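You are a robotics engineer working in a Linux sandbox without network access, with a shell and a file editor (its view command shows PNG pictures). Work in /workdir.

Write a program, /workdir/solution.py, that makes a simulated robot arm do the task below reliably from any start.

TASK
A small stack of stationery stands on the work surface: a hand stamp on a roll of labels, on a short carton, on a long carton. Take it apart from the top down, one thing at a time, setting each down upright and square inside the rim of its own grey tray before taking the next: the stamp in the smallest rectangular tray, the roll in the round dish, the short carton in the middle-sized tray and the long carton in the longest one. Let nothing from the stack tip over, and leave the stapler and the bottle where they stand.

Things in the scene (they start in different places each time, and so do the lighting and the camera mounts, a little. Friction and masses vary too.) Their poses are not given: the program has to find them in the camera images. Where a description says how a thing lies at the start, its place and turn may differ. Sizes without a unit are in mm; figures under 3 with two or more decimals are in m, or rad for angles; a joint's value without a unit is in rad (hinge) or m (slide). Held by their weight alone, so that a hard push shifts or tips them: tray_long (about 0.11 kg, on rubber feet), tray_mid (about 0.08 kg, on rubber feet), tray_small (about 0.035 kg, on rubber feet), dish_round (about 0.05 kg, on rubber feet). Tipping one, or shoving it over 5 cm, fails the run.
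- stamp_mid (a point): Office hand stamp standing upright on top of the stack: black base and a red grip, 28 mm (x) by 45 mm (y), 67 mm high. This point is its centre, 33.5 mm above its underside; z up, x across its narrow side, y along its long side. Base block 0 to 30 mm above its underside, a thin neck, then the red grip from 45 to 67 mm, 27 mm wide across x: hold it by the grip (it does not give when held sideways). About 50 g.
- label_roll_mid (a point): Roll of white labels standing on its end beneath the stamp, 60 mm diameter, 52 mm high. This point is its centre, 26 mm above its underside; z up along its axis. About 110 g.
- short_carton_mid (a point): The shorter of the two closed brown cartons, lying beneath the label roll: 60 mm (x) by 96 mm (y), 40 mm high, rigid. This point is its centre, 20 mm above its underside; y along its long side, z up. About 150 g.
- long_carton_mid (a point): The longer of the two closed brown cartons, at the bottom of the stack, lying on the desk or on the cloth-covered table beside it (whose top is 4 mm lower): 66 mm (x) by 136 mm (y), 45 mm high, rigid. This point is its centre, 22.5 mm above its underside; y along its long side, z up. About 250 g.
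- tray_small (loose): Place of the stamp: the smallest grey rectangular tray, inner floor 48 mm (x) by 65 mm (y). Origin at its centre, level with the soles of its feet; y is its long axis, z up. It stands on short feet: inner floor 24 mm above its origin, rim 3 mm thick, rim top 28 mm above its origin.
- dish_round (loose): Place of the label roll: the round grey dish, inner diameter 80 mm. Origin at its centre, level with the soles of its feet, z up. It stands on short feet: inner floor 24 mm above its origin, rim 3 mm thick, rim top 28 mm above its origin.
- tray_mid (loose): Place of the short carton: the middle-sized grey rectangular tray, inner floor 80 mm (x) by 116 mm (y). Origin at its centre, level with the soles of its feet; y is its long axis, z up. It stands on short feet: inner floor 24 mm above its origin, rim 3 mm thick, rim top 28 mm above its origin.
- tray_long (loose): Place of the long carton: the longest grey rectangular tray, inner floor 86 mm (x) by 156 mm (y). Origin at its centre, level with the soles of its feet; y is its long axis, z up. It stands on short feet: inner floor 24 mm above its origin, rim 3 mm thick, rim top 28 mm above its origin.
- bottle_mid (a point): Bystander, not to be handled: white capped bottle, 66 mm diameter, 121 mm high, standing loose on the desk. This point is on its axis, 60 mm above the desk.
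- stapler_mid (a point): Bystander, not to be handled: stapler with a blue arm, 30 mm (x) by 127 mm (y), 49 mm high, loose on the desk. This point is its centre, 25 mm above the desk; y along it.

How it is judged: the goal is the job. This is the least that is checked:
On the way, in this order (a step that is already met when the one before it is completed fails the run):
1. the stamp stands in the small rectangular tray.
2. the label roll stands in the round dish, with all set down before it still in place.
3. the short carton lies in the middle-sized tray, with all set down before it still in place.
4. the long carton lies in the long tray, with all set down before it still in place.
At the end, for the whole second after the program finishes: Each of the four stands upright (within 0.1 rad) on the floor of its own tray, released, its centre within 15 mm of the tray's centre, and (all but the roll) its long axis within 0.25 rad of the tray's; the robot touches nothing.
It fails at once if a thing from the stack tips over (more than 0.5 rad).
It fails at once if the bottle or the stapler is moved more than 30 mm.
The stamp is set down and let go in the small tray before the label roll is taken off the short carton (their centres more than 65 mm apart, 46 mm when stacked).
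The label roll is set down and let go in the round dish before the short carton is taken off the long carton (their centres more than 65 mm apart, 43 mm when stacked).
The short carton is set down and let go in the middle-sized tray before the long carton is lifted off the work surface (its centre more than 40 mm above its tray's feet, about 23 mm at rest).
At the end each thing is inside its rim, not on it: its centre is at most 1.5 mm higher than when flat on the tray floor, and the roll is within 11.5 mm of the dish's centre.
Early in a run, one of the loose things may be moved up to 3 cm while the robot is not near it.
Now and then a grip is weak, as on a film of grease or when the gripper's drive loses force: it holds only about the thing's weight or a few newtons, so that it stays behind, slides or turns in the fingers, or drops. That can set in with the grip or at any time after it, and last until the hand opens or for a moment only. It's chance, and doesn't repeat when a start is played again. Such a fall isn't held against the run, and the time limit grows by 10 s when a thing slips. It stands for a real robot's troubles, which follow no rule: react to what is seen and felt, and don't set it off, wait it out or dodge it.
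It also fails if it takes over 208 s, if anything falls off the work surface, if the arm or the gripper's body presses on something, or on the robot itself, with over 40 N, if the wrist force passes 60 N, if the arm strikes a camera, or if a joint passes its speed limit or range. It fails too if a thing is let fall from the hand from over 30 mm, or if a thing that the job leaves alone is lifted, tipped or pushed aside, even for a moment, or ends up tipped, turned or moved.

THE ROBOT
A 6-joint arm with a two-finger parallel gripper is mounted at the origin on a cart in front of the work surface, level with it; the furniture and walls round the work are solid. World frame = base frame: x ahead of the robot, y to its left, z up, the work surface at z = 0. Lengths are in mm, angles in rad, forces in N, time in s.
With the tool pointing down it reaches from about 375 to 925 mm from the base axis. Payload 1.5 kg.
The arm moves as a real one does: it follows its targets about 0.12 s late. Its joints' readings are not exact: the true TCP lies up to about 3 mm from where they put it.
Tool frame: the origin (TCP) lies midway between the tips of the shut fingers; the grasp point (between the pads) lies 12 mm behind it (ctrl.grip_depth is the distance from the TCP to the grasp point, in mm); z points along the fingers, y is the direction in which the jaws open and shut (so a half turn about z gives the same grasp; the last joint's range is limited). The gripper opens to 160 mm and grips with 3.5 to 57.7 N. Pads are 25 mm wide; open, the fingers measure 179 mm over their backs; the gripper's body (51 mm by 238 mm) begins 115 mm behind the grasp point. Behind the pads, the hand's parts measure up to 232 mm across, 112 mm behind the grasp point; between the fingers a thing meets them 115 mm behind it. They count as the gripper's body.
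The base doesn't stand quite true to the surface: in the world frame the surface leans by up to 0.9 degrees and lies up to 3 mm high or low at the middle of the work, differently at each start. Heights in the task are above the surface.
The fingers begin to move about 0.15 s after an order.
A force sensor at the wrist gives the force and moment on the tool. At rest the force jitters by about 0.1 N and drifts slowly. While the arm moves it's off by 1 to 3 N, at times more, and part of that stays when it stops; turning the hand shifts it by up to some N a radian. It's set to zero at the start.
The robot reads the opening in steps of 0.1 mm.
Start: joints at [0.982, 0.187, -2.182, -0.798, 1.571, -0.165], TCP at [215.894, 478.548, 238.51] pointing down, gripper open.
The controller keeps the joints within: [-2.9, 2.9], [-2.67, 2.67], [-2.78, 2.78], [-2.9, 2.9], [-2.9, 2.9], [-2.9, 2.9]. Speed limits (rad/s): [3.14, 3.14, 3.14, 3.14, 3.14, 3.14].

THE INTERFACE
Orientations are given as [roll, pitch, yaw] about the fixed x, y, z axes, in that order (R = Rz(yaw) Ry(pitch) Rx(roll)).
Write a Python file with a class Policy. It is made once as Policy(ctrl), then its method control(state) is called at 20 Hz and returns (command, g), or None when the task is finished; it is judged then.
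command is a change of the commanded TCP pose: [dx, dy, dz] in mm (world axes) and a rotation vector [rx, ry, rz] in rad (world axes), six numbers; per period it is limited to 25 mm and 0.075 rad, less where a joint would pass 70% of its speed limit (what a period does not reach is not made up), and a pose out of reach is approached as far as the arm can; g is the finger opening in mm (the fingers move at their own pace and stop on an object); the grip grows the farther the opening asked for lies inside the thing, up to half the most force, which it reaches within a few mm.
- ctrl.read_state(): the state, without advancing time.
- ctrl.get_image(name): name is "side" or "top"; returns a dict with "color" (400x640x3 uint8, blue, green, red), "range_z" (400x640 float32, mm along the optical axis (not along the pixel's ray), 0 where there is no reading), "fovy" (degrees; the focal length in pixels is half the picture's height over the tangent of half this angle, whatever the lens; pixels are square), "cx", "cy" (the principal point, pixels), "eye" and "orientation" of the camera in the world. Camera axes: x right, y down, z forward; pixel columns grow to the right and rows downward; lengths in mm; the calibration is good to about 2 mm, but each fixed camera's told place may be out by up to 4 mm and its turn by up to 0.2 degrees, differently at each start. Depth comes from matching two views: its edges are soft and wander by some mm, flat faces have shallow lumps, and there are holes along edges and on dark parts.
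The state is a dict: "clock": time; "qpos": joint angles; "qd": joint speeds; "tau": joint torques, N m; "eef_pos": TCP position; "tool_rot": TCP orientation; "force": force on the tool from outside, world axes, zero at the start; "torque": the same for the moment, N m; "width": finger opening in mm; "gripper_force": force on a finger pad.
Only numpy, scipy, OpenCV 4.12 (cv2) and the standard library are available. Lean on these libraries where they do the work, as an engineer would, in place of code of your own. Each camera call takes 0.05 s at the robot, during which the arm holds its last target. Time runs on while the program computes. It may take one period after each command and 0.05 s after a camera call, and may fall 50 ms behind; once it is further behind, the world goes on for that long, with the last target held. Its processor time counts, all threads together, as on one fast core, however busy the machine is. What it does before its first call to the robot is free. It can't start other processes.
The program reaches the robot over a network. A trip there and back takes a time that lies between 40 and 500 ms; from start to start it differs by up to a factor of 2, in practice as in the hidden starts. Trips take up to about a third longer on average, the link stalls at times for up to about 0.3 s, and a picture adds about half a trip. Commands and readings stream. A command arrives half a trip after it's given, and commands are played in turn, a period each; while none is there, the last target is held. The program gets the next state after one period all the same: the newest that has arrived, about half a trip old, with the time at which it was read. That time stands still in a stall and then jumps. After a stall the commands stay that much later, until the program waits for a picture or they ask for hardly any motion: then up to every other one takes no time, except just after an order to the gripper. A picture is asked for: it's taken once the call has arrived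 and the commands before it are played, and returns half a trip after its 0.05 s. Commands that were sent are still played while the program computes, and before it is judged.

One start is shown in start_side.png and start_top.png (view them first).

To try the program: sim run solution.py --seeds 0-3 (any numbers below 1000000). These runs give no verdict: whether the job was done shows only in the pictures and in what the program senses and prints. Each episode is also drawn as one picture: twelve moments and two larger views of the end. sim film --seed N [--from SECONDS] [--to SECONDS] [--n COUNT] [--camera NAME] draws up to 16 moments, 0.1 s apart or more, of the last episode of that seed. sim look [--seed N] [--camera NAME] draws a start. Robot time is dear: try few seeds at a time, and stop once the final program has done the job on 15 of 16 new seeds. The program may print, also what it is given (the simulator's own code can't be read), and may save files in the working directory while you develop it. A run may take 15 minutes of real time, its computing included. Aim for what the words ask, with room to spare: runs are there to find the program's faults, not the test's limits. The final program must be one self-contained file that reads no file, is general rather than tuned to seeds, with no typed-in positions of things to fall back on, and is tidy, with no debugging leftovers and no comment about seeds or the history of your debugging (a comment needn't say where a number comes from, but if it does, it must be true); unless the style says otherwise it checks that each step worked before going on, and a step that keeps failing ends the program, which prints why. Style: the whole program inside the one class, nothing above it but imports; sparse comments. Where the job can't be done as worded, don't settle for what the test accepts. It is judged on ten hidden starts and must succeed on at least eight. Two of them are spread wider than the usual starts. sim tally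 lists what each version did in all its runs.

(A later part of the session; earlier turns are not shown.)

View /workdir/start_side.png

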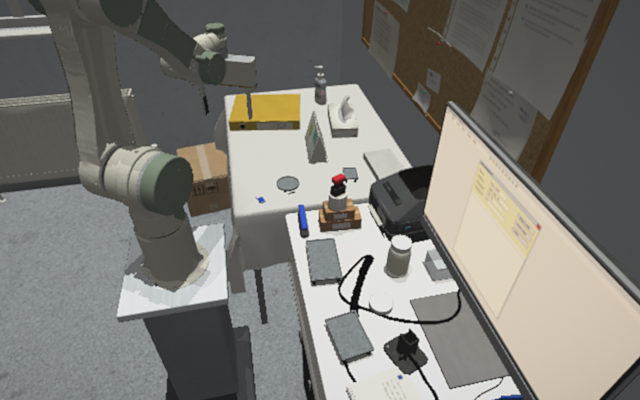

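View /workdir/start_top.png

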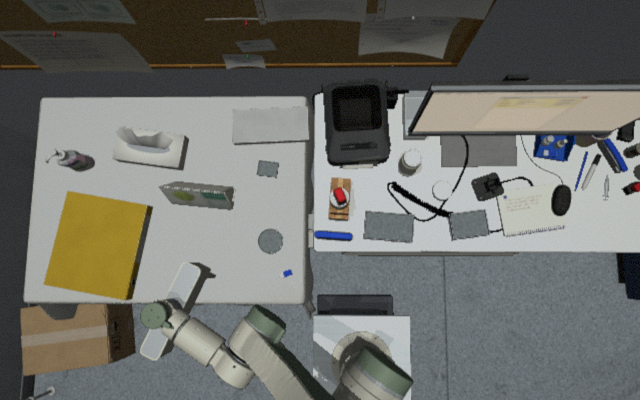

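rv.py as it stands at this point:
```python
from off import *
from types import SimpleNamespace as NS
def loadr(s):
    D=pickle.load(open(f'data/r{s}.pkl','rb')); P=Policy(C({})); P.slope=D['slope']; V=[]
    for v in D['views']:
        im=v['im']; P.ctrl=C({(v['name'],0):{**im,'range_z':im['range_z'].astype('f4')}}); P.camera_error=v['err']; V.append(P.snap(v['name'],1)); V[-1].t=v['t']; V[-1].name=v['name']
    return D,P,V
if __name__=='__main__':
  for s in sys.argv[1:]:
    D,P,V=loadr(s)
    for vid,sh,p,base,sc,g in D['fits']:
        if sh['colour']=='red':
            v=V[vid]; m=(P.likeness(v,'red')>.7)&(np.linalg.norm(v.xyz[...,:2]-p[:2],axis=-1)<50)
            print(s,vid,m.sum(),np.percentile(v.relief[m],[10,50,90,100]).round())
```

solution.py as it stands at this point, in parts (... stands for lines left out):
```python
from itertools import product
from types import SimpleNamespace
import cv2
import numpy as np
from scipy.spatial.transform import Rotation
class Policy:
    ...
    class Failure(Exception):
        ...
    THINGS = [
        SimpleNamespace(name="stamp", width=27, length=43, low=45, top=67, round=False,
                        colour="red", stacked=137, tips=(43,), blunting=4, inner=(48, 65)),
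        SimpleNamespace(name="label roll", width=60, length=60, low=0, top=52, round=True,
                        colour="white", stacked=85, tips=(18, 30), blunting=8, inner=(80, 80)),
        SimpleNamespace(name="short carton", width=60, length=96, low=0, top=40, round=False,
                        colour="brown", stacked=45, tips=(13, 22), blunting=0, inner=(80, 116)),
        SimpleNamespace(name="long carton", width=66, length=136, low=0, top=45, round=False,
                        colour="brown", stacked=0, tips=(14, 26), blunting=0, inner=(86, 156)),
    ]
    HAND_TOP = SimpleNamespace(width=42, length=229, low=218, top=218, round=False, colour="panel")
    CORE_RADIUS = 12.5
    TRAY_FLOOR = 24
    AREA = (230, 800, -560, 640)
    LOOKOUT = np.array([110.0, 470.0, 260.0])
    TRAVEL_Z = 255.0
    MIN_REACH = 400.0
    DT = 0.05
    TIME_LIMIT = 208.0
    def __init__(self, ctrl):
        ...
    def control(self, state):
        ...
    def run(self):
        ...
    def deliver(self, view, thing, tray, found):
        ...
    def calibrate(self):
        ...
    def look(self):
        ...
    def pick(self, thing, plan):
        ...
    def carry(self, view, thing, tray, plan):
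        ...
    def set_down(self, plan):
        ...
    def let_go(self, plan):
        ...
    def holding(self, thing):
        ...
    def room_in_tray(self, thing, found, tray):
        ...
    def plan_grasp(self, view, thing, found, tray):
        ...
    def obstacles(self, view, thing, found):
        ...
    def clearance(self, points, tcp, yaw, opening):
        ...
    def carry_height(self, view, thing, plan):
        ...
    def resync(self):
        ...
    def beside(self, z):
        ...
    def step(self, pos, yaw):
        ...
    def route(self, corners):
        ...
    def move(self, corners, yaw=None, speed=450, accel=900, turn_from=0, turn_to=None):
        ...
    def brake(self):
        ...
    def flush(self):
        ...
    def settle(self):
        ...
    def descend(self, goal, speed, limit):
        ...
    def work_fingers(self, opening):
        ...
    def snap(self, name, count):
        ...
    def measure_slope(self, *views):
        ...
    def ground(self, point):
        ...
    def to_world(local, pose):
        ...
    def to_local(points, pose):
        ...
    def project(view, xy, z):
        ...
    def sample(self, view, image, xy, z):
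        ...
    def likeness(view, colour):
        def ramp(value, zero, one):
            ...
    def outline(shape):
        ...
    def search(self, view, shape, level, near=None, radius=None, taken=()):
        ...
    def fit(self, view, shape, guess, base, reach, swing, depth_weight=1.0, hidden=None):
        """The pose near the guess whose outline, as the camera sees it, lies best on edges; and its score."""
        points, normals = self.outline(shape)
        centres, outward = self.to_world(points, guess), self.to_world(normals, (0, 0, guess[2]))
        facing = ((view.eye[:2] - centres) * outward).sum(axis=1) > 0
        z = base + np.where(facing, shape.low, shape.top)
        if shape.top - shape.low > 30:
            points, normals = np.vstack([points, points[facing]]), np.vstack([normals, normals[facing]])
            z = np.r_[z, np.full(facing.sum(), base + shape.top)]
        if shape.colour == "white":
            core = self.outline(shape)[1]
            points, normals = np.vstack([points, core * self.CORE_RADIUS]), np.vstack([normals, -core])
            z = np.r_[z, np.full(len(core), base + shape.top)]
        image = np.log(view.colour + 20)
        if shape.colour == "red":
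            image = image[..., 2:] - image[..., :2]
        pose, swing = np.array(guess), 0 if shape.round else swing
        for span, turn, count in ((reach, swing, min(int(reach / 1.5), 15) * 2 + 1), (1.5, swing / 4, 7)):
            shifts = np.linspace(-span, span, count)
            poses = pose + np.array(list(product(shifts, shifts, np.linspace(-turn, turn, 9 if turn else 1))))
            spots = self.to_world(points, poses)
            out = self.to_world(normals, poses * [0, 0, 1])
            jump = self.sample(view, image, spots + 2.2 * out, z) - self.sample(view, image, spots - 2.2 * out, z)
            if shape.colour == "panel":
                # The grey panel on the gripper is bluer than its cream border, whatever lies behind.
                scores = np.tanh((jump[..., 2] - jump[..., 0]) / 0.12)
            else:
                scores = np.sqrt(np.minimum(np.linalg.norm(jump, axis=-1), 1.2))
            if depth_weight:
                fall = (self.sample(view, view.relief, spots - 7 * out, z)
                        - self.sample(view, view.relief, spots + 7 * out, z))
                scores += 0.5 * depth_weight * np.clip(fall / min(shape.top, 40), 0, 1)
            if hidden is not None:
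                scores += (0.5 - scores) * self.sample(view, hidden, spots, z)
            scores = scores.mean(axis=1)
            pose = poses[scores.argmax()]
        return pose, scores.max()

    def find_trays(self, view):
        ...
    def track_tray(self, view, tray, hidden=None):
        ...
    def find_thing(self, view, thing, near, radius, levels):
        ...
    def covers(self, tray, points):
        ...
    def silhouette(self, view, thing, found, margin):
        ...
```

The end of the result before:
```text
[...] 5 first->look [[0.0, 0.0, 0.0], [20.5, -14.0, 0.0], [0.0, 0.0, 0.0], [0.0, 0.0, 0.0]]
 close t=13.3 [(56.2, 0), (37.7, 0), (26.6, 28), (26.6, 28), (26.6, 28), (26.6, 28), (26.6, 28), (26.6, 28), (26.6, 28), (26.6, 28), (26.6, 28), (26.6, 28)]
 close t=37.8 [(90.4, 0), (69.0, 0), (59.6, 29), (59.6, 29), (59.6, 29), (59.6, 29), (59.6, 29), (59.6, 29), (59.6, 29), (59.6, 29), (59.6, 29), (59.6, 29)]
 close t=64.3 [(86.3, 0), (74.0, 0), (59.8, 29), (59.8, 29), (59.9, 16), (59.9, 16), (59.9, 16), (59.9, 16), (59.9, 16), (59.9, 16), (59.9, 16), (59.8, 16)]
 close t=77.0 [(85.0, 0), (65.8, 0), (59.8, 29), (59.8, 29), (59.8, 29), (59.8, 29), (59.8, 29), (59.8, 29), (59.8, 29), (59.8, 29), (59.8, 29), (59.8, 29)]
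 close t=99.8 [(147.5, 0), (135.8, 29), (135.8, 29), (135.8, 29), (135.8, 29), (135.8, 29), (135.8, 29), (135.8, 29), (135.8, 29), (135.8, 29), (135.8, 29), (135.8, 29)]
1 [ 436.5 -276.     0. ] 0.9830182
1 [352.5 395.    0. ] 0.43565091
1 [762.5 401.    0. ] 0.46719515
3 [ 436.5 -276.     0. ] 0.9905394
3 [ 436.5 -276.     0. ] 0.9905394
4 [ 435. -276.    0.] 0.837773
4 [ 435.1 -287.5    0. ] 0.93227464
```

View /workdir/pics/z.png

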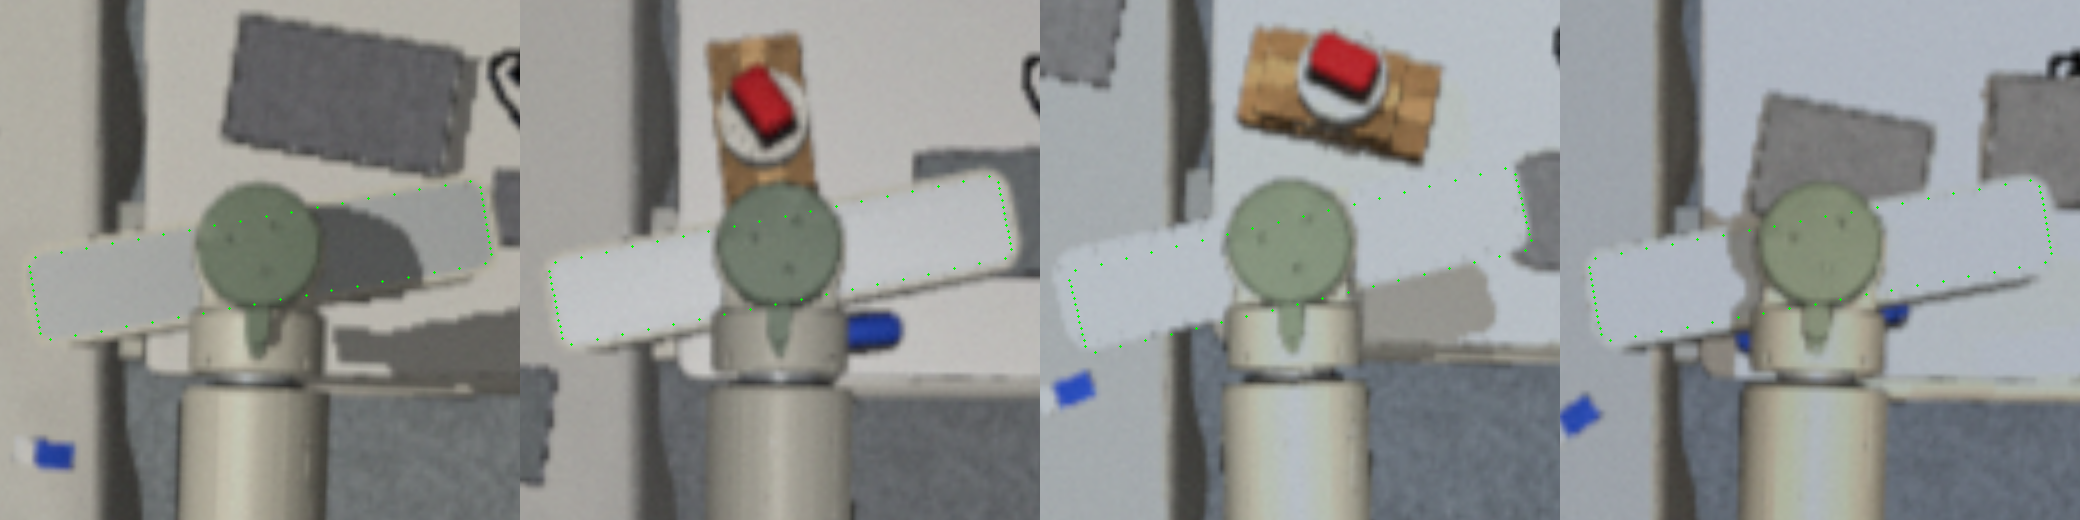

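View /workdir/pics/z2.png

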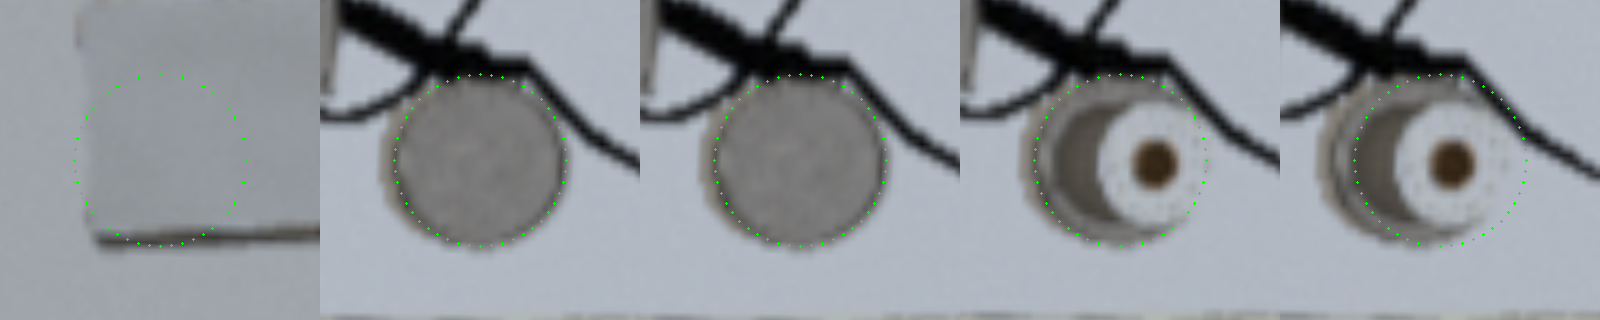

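```bash
cd /workdir; python3 - <<'E'
from rv import *
o=[]
for s,t in ((5,52.0),(3,50.8),(4,52.2)):
    D,P,V=loadr(s); print(s,P.slope*57.3)
    for st,p,y,g in D['log']:
        if t-1.6<st['clock']<t+1.2 and s==5: print('%.2f'%st['clock'],st['eef_pos'].round(1),st['tool_rot'].round(3),st['force'].round(1),st['torque'].round(2),round(st['width'],1),round(st['gripper_force']))
    r=[]
    for n,st,im in D['sides'][1:5]:
        P.ctrl=C({('side',0):{**im,'range_z':im['range_z'].astype('f4')}}); v=P.snap('side',1)
        c=P.project(v,st['eef_pos'][:2],st['eef_pos'][2]-10).astype(int)
        r.append(cv2.resize(cv2.getRectSubPix(im['color'],(80,80),(float(c[0]),float(c[1]))),None,fx=5,fy=5,interpolation=cv2.INTER_CUBIC))
    o.append(np.hstack(r))
cv2.imwrite('pics/z.png',np.vstack(o))
E
sim film --seed 5 --from 50 --to 54 --n 4 --camera side
```

View /workdir/pics/z.png

```text
5 [0.16245936 0.62306477]
50.43 [ 436.2 -275.8   37.4] [-3.141e+00 -1.000e-03  1.571e+00] [-0.3 -0.5 -0.7] [-0.04  0.03  0.01] 59.6 29
50.50 [ 436.2 -275.8   37.2] [-3.141e+00 -1.000e-03  1.571e+00] [-0.4 -0.3 -0.9] [-0.03  0.02  0.01] 59.6 29
50.55 [ 436.2 -275.8   37.1] [-3.141e+00 -1.000e-03  1.571e+00] [-0.  -0.4 -0.8] [-0.03  0.03 -0.  ] 59.6 29
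50.58 [ 436.2 -275.8   37. ] [-3.141e+00 -1.000e-03  1.571e+00] [-0.1 -0.4 -0.8] [-0.04  0.03 -0.  ] 59.6 29
50.62 [ 436.2 -275.8   36.9] [-3.141e+00 -1.000e-03  1.571e+00] [-0.1 -0.2 -0.7] [-0.02  0.03  0.01] 59.6 29
50.69 [ 436.2 -275.8   36.8] [-3.141e+00 -1.000e-03  1.571e+00] [-0.4 -0.3 -1.1] [-0.03  0.    0.01] 59.6 29
50.74 [ 436.2 -275.8   36.6] [-3.141e+00 -1.000e-03  1.571e+00] [-0.1 -0.1 -1.2] [-0.02  0.    0.01] 59.6 29
50.80 [ 436.2 -275.8   36.5] [-3.141e+00 -1.000e-03  1.571e+00] [-0.1 -0.4 -1.1] [-0.04  0.02  0.01] 59.6 29
50.85 [ 436.2 -275.8   36.4] [-3.141e+00 -1.000e-03  1.571e+00] [-0.2 -0.3 -1.1] [-0.01  0.01 -0.  ] 59.6 29
50.90 [ 436.2 -275.8   36.3] [-3.141e+00 -1.000e-03  1.571e+00] [-0.4 -0.3 -1. ] [0.01 0.01 0.02] 59.6 29
50.94 [ 436.2 -275.8   36.2] [-3.141e+00 -1.000e-03  1.571e+00] [-0.3 -0.3 -1.3] [-0.01  0.01  0.02] 59.6 29
50.98 [ 436.2 -275.8   36.1] [-3.141e+00 -1.000e-03  1.571e+00] [-0.3 -0.4 -1.1] [-0.04 -0.01  0.01] 59.6 29
51.04 [ 436.2 -275.8   35.9] [-3.141e+00 -1.000e-03  1.571e+00] [-0.2 -0.4 -1.2] [-0.02  0.01  0.01] 59.6 29
51.09 [ 436.2 -275.8   35.8] [-3.141e+00 -1.000e-03  1.571e+00] [-0.2 -0.4 -1.1] [-0.03  0.02  0.01] 59.6 29
51.12 [ 436.2 -275.8   35.7] [-3.141e+00 -1.000e-03  1.571e+00] [-0.3 -0.6 -1.1] [-0.04  0.01  0.02] 59.6 29
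51.19 [ 436.2 -275.8   35.6] [-3.141e+00 -1.000e-03  1.571e+00] [-0.4 -0.2 -0.6] [-0.    0.03  0.01] 59.6 29
51.23 [ 436.3 -275.9   35.5] [-3.141e+00 -1.000e-03  1.571e+00] [-0.3 -0.4 -0.4] [0.02 0.01 0.01] 59.6 29
51.27 [ 436.3 -275.9   35.5] [-3.141 -0.     1.571] [-0.4 -0.2 -0.1] [0.02 0.05 0.01] 59.6 29
51.33 [ 436.3 -276.    35.4] [-3.141 -0.     1.571] [-1.1  0.2  1.4] [ 0.13  0.2  -0.  ] 59.6 29
51.40 [ 436.4 -276.    35.4] [-3.141  0.     1.571] [-1.7  0.7  3.2] [0.25 0.39 0.04] 59.6 29
51.73 [ 436.4 -276.2   35.2] [3.142e+00 1.000e-03 1.571e+00] [-3.   1.4  7.1] [0.5  0.78 0.03] 59.6 29
51.78 [ 436.4 -276.2   35.2] [3.142e+00 1.000e-03 1.571e+00] [-3.   1.5  7.1] [0.5  0.79 0.04] 59.6 29
51.83 [ 436.4 -276.2   35.2] [3.142e+00 1.000e-03 1.571e+00] [-2.9  1.1  7.3] [0.51 0.8  0.04] 59.6 29
51.88 [ 436.4 -276.2   35.2] [3.142e+00 1.000e-03 1.571e+00] [-3.1  1.4  7.1] [0.49 0.79 0.04] 59.6 29
51.91 [ 436.4 -276.2   35.2] [3.142e+00 1.000e-03 1.571e+00] [-3.   1.2  7.2] [0.49 0.78 0.04] 59.6 29
51.98 [ 436.4 -276.2   35.2] [3.142e+00 1.000e-03 1.571e+00] [-3.   1.3  7.2] [0.51 0.78 0.06] 59.6 29
52.02 [ 436.4 -276.2   35.2] [3.142e+00 1.000e-03 1.571e+00] [-2.9  1.5  7.1] [0.5  0.8  0.03] 59.6 29
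52.37 [ 436.4 -276.    34.7] [-3.141 -0.     1.571] [-0.1 -0.7 -0.3] [-0.06  0.04  0.  ] 66.4 0
52.42 [ 436.4 -276.1   34.9] [-3.141  0.     1.571] [-0.7 -0.6  0.3] [-0.05  0.04  0.01] 76.0 0
52.48 [ 436.5 -276.1   34.9] [-3.142  0.     1.571] [ 0.2 -0.6 -0.1] [-0.06  0.   -0.  ] 80.2 0
52.53 [ 436.3 -275.9   34.7] [-3.141e+00 -1.000e-03  1.571e+00] [-0.5 -0.5 -0.3] [-0.02  0.04  0.02] 81.4 0
52.58 [ 436.4 -275.9   34.7] [-3.141e+00 -1.000e-03  1.571e+00] [ 0.1 -0.6 -0.1] [-0.04 -0.    0.01] 81.7 0
52.62 [ 436.4 -275.9   34.8] [-3.141e+00 -1.000e-03  1.571e+00] [-0.2 -0.3  0.1] [-0.03  0.02  0.02] 81.9 0
52.68 [ 436.3 -275.9   34.7] [-3.141e+00 -1.000e-03  1.571e+00] [-0.4 -0.3 -0. ] [-0.04  0.01  0.01] 81.9 0
52.72 [ 436.3 -275.8   34.7] [-3.141e+00 -1.000e-03  1.571e+00] [-0.1 -0.4 -0. ] [-0.02  0.02  0.  ] 82.0 0
52.76 [ 436.3 -275.8   34.7] [-3.141e+00 -1.000e-03  1.571e+00] [-0.2 -0.4  0. ] [-0.05  0.03  0.  ] 82.0 0
52.80 [ 436.3 -275.8   34.7] [-3.141e+00 -1.000e-03  1.571e+00] [-0.2 -0.4  0.1] [-0.04  0.01  0.01] 82.0 0
52.88 [ 436.3 -275.9   34.8] [-3.141e+00 -1.000e-03  1.571e+00] [-0.1 -0.4  0. ] [-0.03  0.02  0.  ] 82.0 0
52.92 [ 436.3 -275.9   34.8] [-3.141e+00 -1.000e-03  1.571e+00] [-0.3 -0.4  0.1] [-0.03  0.03  0.02] 82.0 0
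52.97 [ 436.3 -275.9   34.9] [-3.141e+00 -1.000e-03  1.571e+00] [-0.6 -0.5 -0.1] [-0.02  0.03 -0.  ] 82.0 0
53.03 [ 436.3 -275.9   34.9] [-3.141e+00 -1.000e-03  1.571e+00] [-0.2 -0.2 -0.1] [-0.03  0.03  0.01] 82.0 0
53.08 [ 436.3 -275.9   34.9] [-3.141e+00 -1.000e-03  1.571e+00] [-0.3 -0.5  0.1] [-0.03 -0.    0.01] 82.0 0
53.12 [ 436.4 -275.9   34.9] [-3.141e+00 -1.000e-03  1.571e+00] [-0.3 -0.4 -0. ] [-0.03  0.02  0.01] 82.0 0
53.17 [ 436.4 -275.9   35. ] [-3.141e+00 -1.000e-03  1.571e+00] [-0.3 -0.5 -0.1] [-0.03  0.01 -0.  ] 82.0 0
3 [ 1.03742765 -0.09249135]
4 [-0.51554874 -0.25823243]
picture: /workdir/pics/part_0_5.png
```

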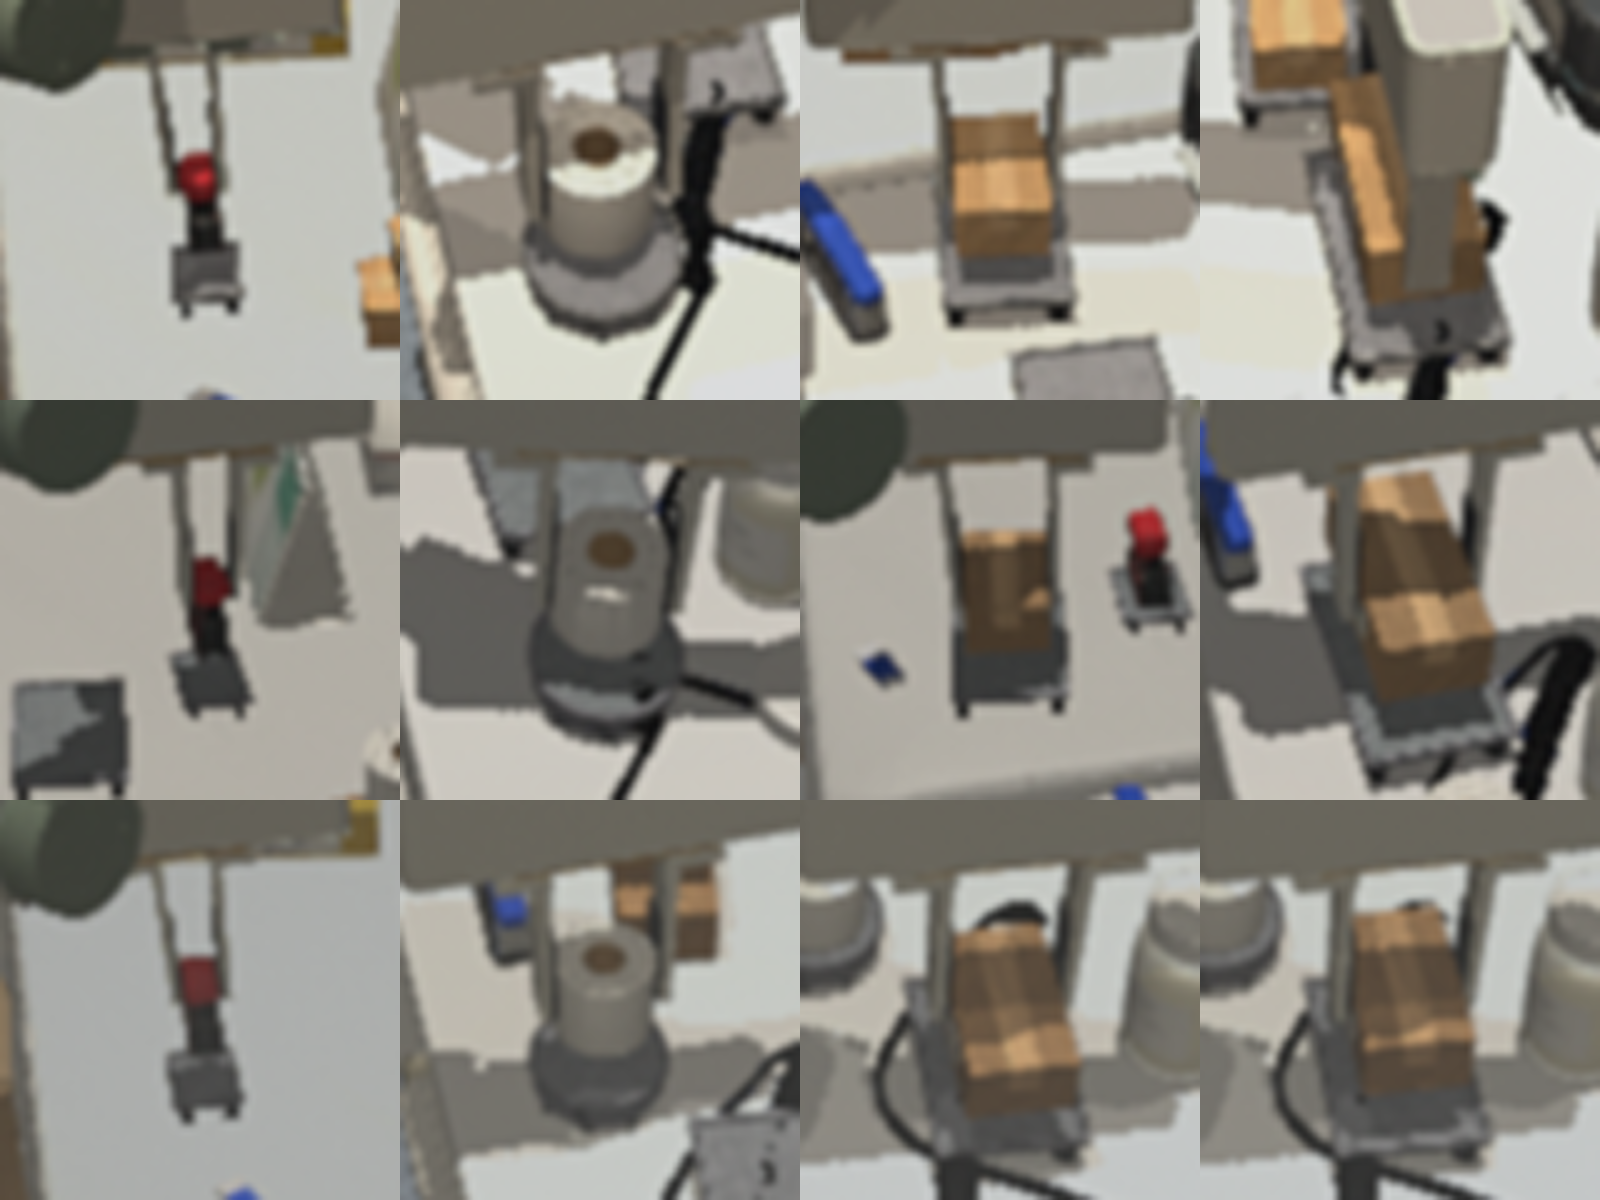

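```bash
cd /workdir; cat > v9.py <<'E'
from rv import *
d,log=pickle.load(open('data/probe.pkl','rb'))
S=[]
for k,(st,t,s) in d.items():
    P=Policy(C({('top',0):t[0]})); S.append((P.snap('top',1),st,np.array([-1.7,3.2])))
for s in (2,3,4,5):
    D,P,V=loadr(s); t=V[0].t; st=[l[0] for l in D['log'] if l[0]['clock']==t][0]; S.append((V[0],st,V[1].eye[:2]*0+D['views'][1]['err'][:2]))
o=[];o2=[]
for v,st,e in S:
    R=Rot.from_euler('xyz',st['tool_rot']); H=385
    c=st['eef_pos']+R.apply([0,0,-H])
    g=np.moveaxis(np.mgrid[55:-55:-1/4,55:-55:-1/4],0,-1)+c[:2]+e; z=np.full(g.shape[:2],c[2])
    im=P.sample(v,v.colour,g,z); h=P.sample(v,v.xyz[...,2].astype('f4'),g,z)
    print(np.nanmedian(h[180:260,180:260])-st['eef_pos'][2]-v.plane@[500,50,1]*.6, im[200:240,200:240].mean((0,1)).round(), v.white.round())
    L=np.log(im+20); G=L[...,1]-L[...,2]*.65-L[...,0]*.35; W=np.log(v.white+20); G-=W[1]-.65*W[2]-.35*W[0]
    im=im.astype('u1'); cv2.circle(im,(220,220),4*27,(0,0,255)); o.append(im); o2.append(cv2.cvtColor(np.clip(G*1000+80,0,255).astype('u1'),cv2.COLOR_GRAY2BGR))
cv2.imwrite('pics/z.png',np.vstack([np.hstack(o[:4]),np.hstack(o2[:4]),np.hstack(o[4:]),np.hstack(o2[4:])]))
E
python3 v9.py
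```

View /workdir/pics/z.png

```text
318.14799130383585 [ 87. 107.  98.] [147. 162. 167.]
317.93543478858203 [ 87. 107.  98.] [146. 161. 166.]
312.6997415375219 [ 88. 108. 100.] [148. 163. 169.]
317.1577687226956 [ 85. 105.  96.] [147. 162. 167.]
319.06634952182475 [ 98. 116. 106.] [165. 175. 176.]
320.1000397944602 [108. 121. 111.] [158. 162. 164.]
315.3726142970735 [126. 148. 134.] [174. 171. 166.]
317.8926997700378 [118. 141. 132.] [170. 164. 158.]
```

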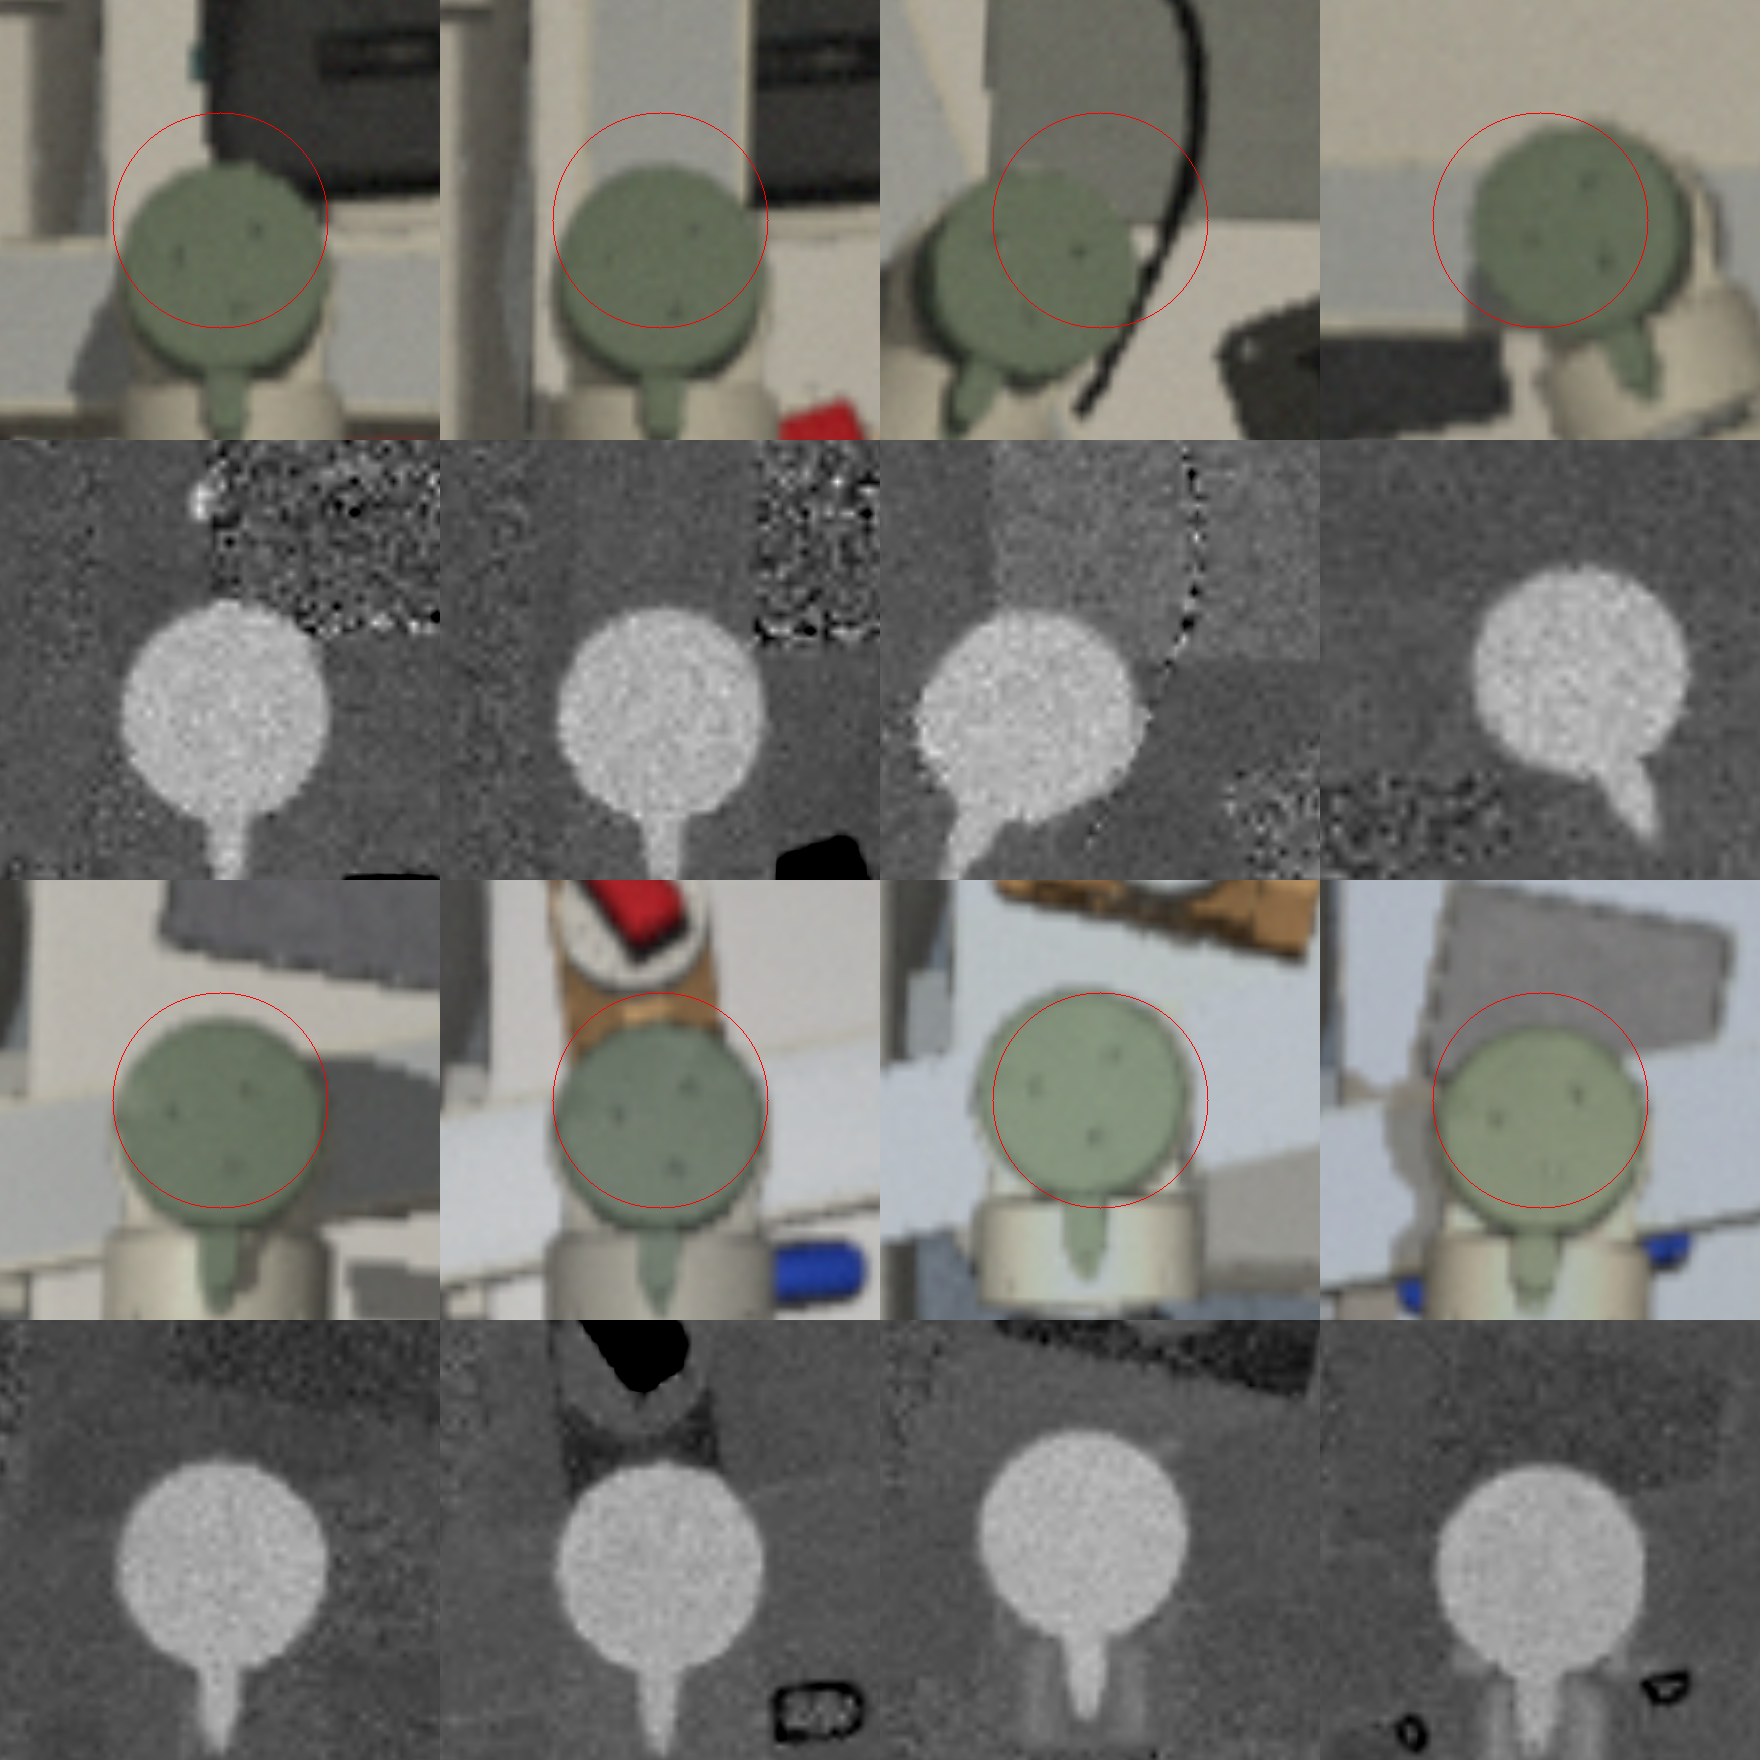

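```bash
cd /workdir; python3 - <<'E'
t=open('solution.py').read()
def rep(a,b):
    global t
    assert t.count(a)==1,a
    t=t.replace(a,b)
rep('''            if shape.colour == "panel":
                # The grey panel on the gripper is bluer than its cream border, whatever lies behind.
                scores = np.tanh((jump[..., 2] - jump[..., 0]) / 0.12)
''','''            if shape.colour == "green":
                scores = np.tanh(jump @ [0.35, -1, 0.65] / 0.12)
''')
rep('HAND_TOP = SimpleNamespace(width=42, length=229, low=218, top=218, round=False, colour="panel")','WRIST_CAP = SimpleNamespace(width=56, length=56, low=305, top=317, round=True, colour="green")')
open('solution.py','w').write(t)
E
cat > v10.py <<'E'
exec(open('v9.py').read().split("o=[];o2")[0])
for w,lo,hi in ((54,305,317),(55,305,317),(56,305,317),(57,305,317),(55,300,317),(55,310,317),(55,300,312),(55,308,322)):
    out=[];sc=[]
    for v,st,e in S:
        c=st['eef_pos']+Rot.from_euler('xyz',st['tool_rot']).apply([0,0,-hi]); g=np.r_[c[:2],0]
        p,s=P.fit(v,NS(width=w,length=w,low=lo,top=hi,round=True,colour='green'),g,st['eef_pos'][2],14,0,0); out.append((p-g)[:2]-e); sc.append(s)
    print(w,lo,hi,np.round(out,1).tolist(),np.mean(sc).round(3))
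E
python3 v10.py
cat > v11.py <<'E'
from rv import *
o=[];o2=[];o3=[]
for s in (2,3,4,5):
    D,P,V=loadr(s)
    vid,sh,p,base,sc,g=[f for f in D['fits'] if f[1].get('name')=='short carton'][0]; v=V[vid]; print(p,g)
    G=np.moveaxis(np.mgrid[90:-90:-1/2.5,90:-90:-1/2.5],0,-1)+p[:2]; z=np.full(G.shape[:2],base+40)
    o.append(P.sample(v,v.colour,G,z).astype('u1')); o2.append(cv2.applyColorMap(np.clip(P.sample(v,v.relief,G,z)*2.6,0,255).astype('u1'),cv2.COLORMAP_TURBO)); o3.append(draw(P,v,NS(**sh),p,base,180,2.5))
cv2.imwrite('pics/z.png',np.vstack([np.hstack(o),np.hstack(o2),np.hstack(o3)]))
E
python3 v11.py
```

View /workdir/pics/z.png

```text
54 305 317 [[0.1, -1.1], [-0.9, -0.1], [-1.4, 0.4], [0.1, 1.0], [-0.4, 0.0], [0.1, 0.4], [4.9, 4.5], [-0.5, 0.0]] 0.501
55 305 317 [[0.1, -0.6], [-0.9, -0.1], [-1.4, -0.1], [-0.4, 1.0], [-0.4, 0.0], [-0.4, 0.4], [4.4, 5.0], [-1.0, 0.0]] 0.534
56 305 317 [[0.1, -0.6], [-0.4, -0.1], [-1.4, 0.4], [-0.4, 1.0], [-0.4, 0.0], [-0.4, 0.4], [4.4, 5.1], [-1.0, 0.0]] 0.543
57 305 317 [[-0.4, -0.6], [-0.4, -0.1], [-0.9, 0.4], [-0.4, 1.0], [-0.9, 0.0], [-0.4, -0.1], [4.4, 4.6], [-1.0, 0.0]] 0.532
55 300 317 [[0.6, -0.6], [-0.4, -0.1], [-0.9, -0.1], [-0.4, 1.0], [-0.4, 0.0], [-0.4, 0.4], [4.4, 4.5], [-0.5, 0.0]] 0.538
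55 310 317 [[-0.4, -1.1], [-0.9, -0.1], [-1.4, 1.5], [-0.4, 0.9], [-0.9, 0.0], [-0.4, 0.4], [4.4, 5.0], [-1.0, 0.0]] 0.522
55 300 312 [[1.2, -0.6], [0.1, -0.1], [-0.4, -1.1], [0.1, 2.0], [0.2, 0.0], [0.1, 0.4], [4.9, 5.0], [-0.4, 0.0]] 0.525
55 308 322 [[-0.9, -0.6], [-1.4, -0.1], [-1.9, 1.0], [-0.4, 0.4], [-0.9, 0.0], [-1.0, 0.4], [4.4, 5.0], [-1.5, 0.0]] 0.541
[491.         334.           2.73049388] [494.         330.           2.61799388]
[5.32500000e+02 9.60000000e+01 1.12032925e-01] [5.35500000e+02 9.50000000e+01 1.74532925e-01]
[535.         91.5         1.3712634] [540.5        81.          1.3962634]
[521.  313.5   0. ] [519.  310.5   0. ]
```

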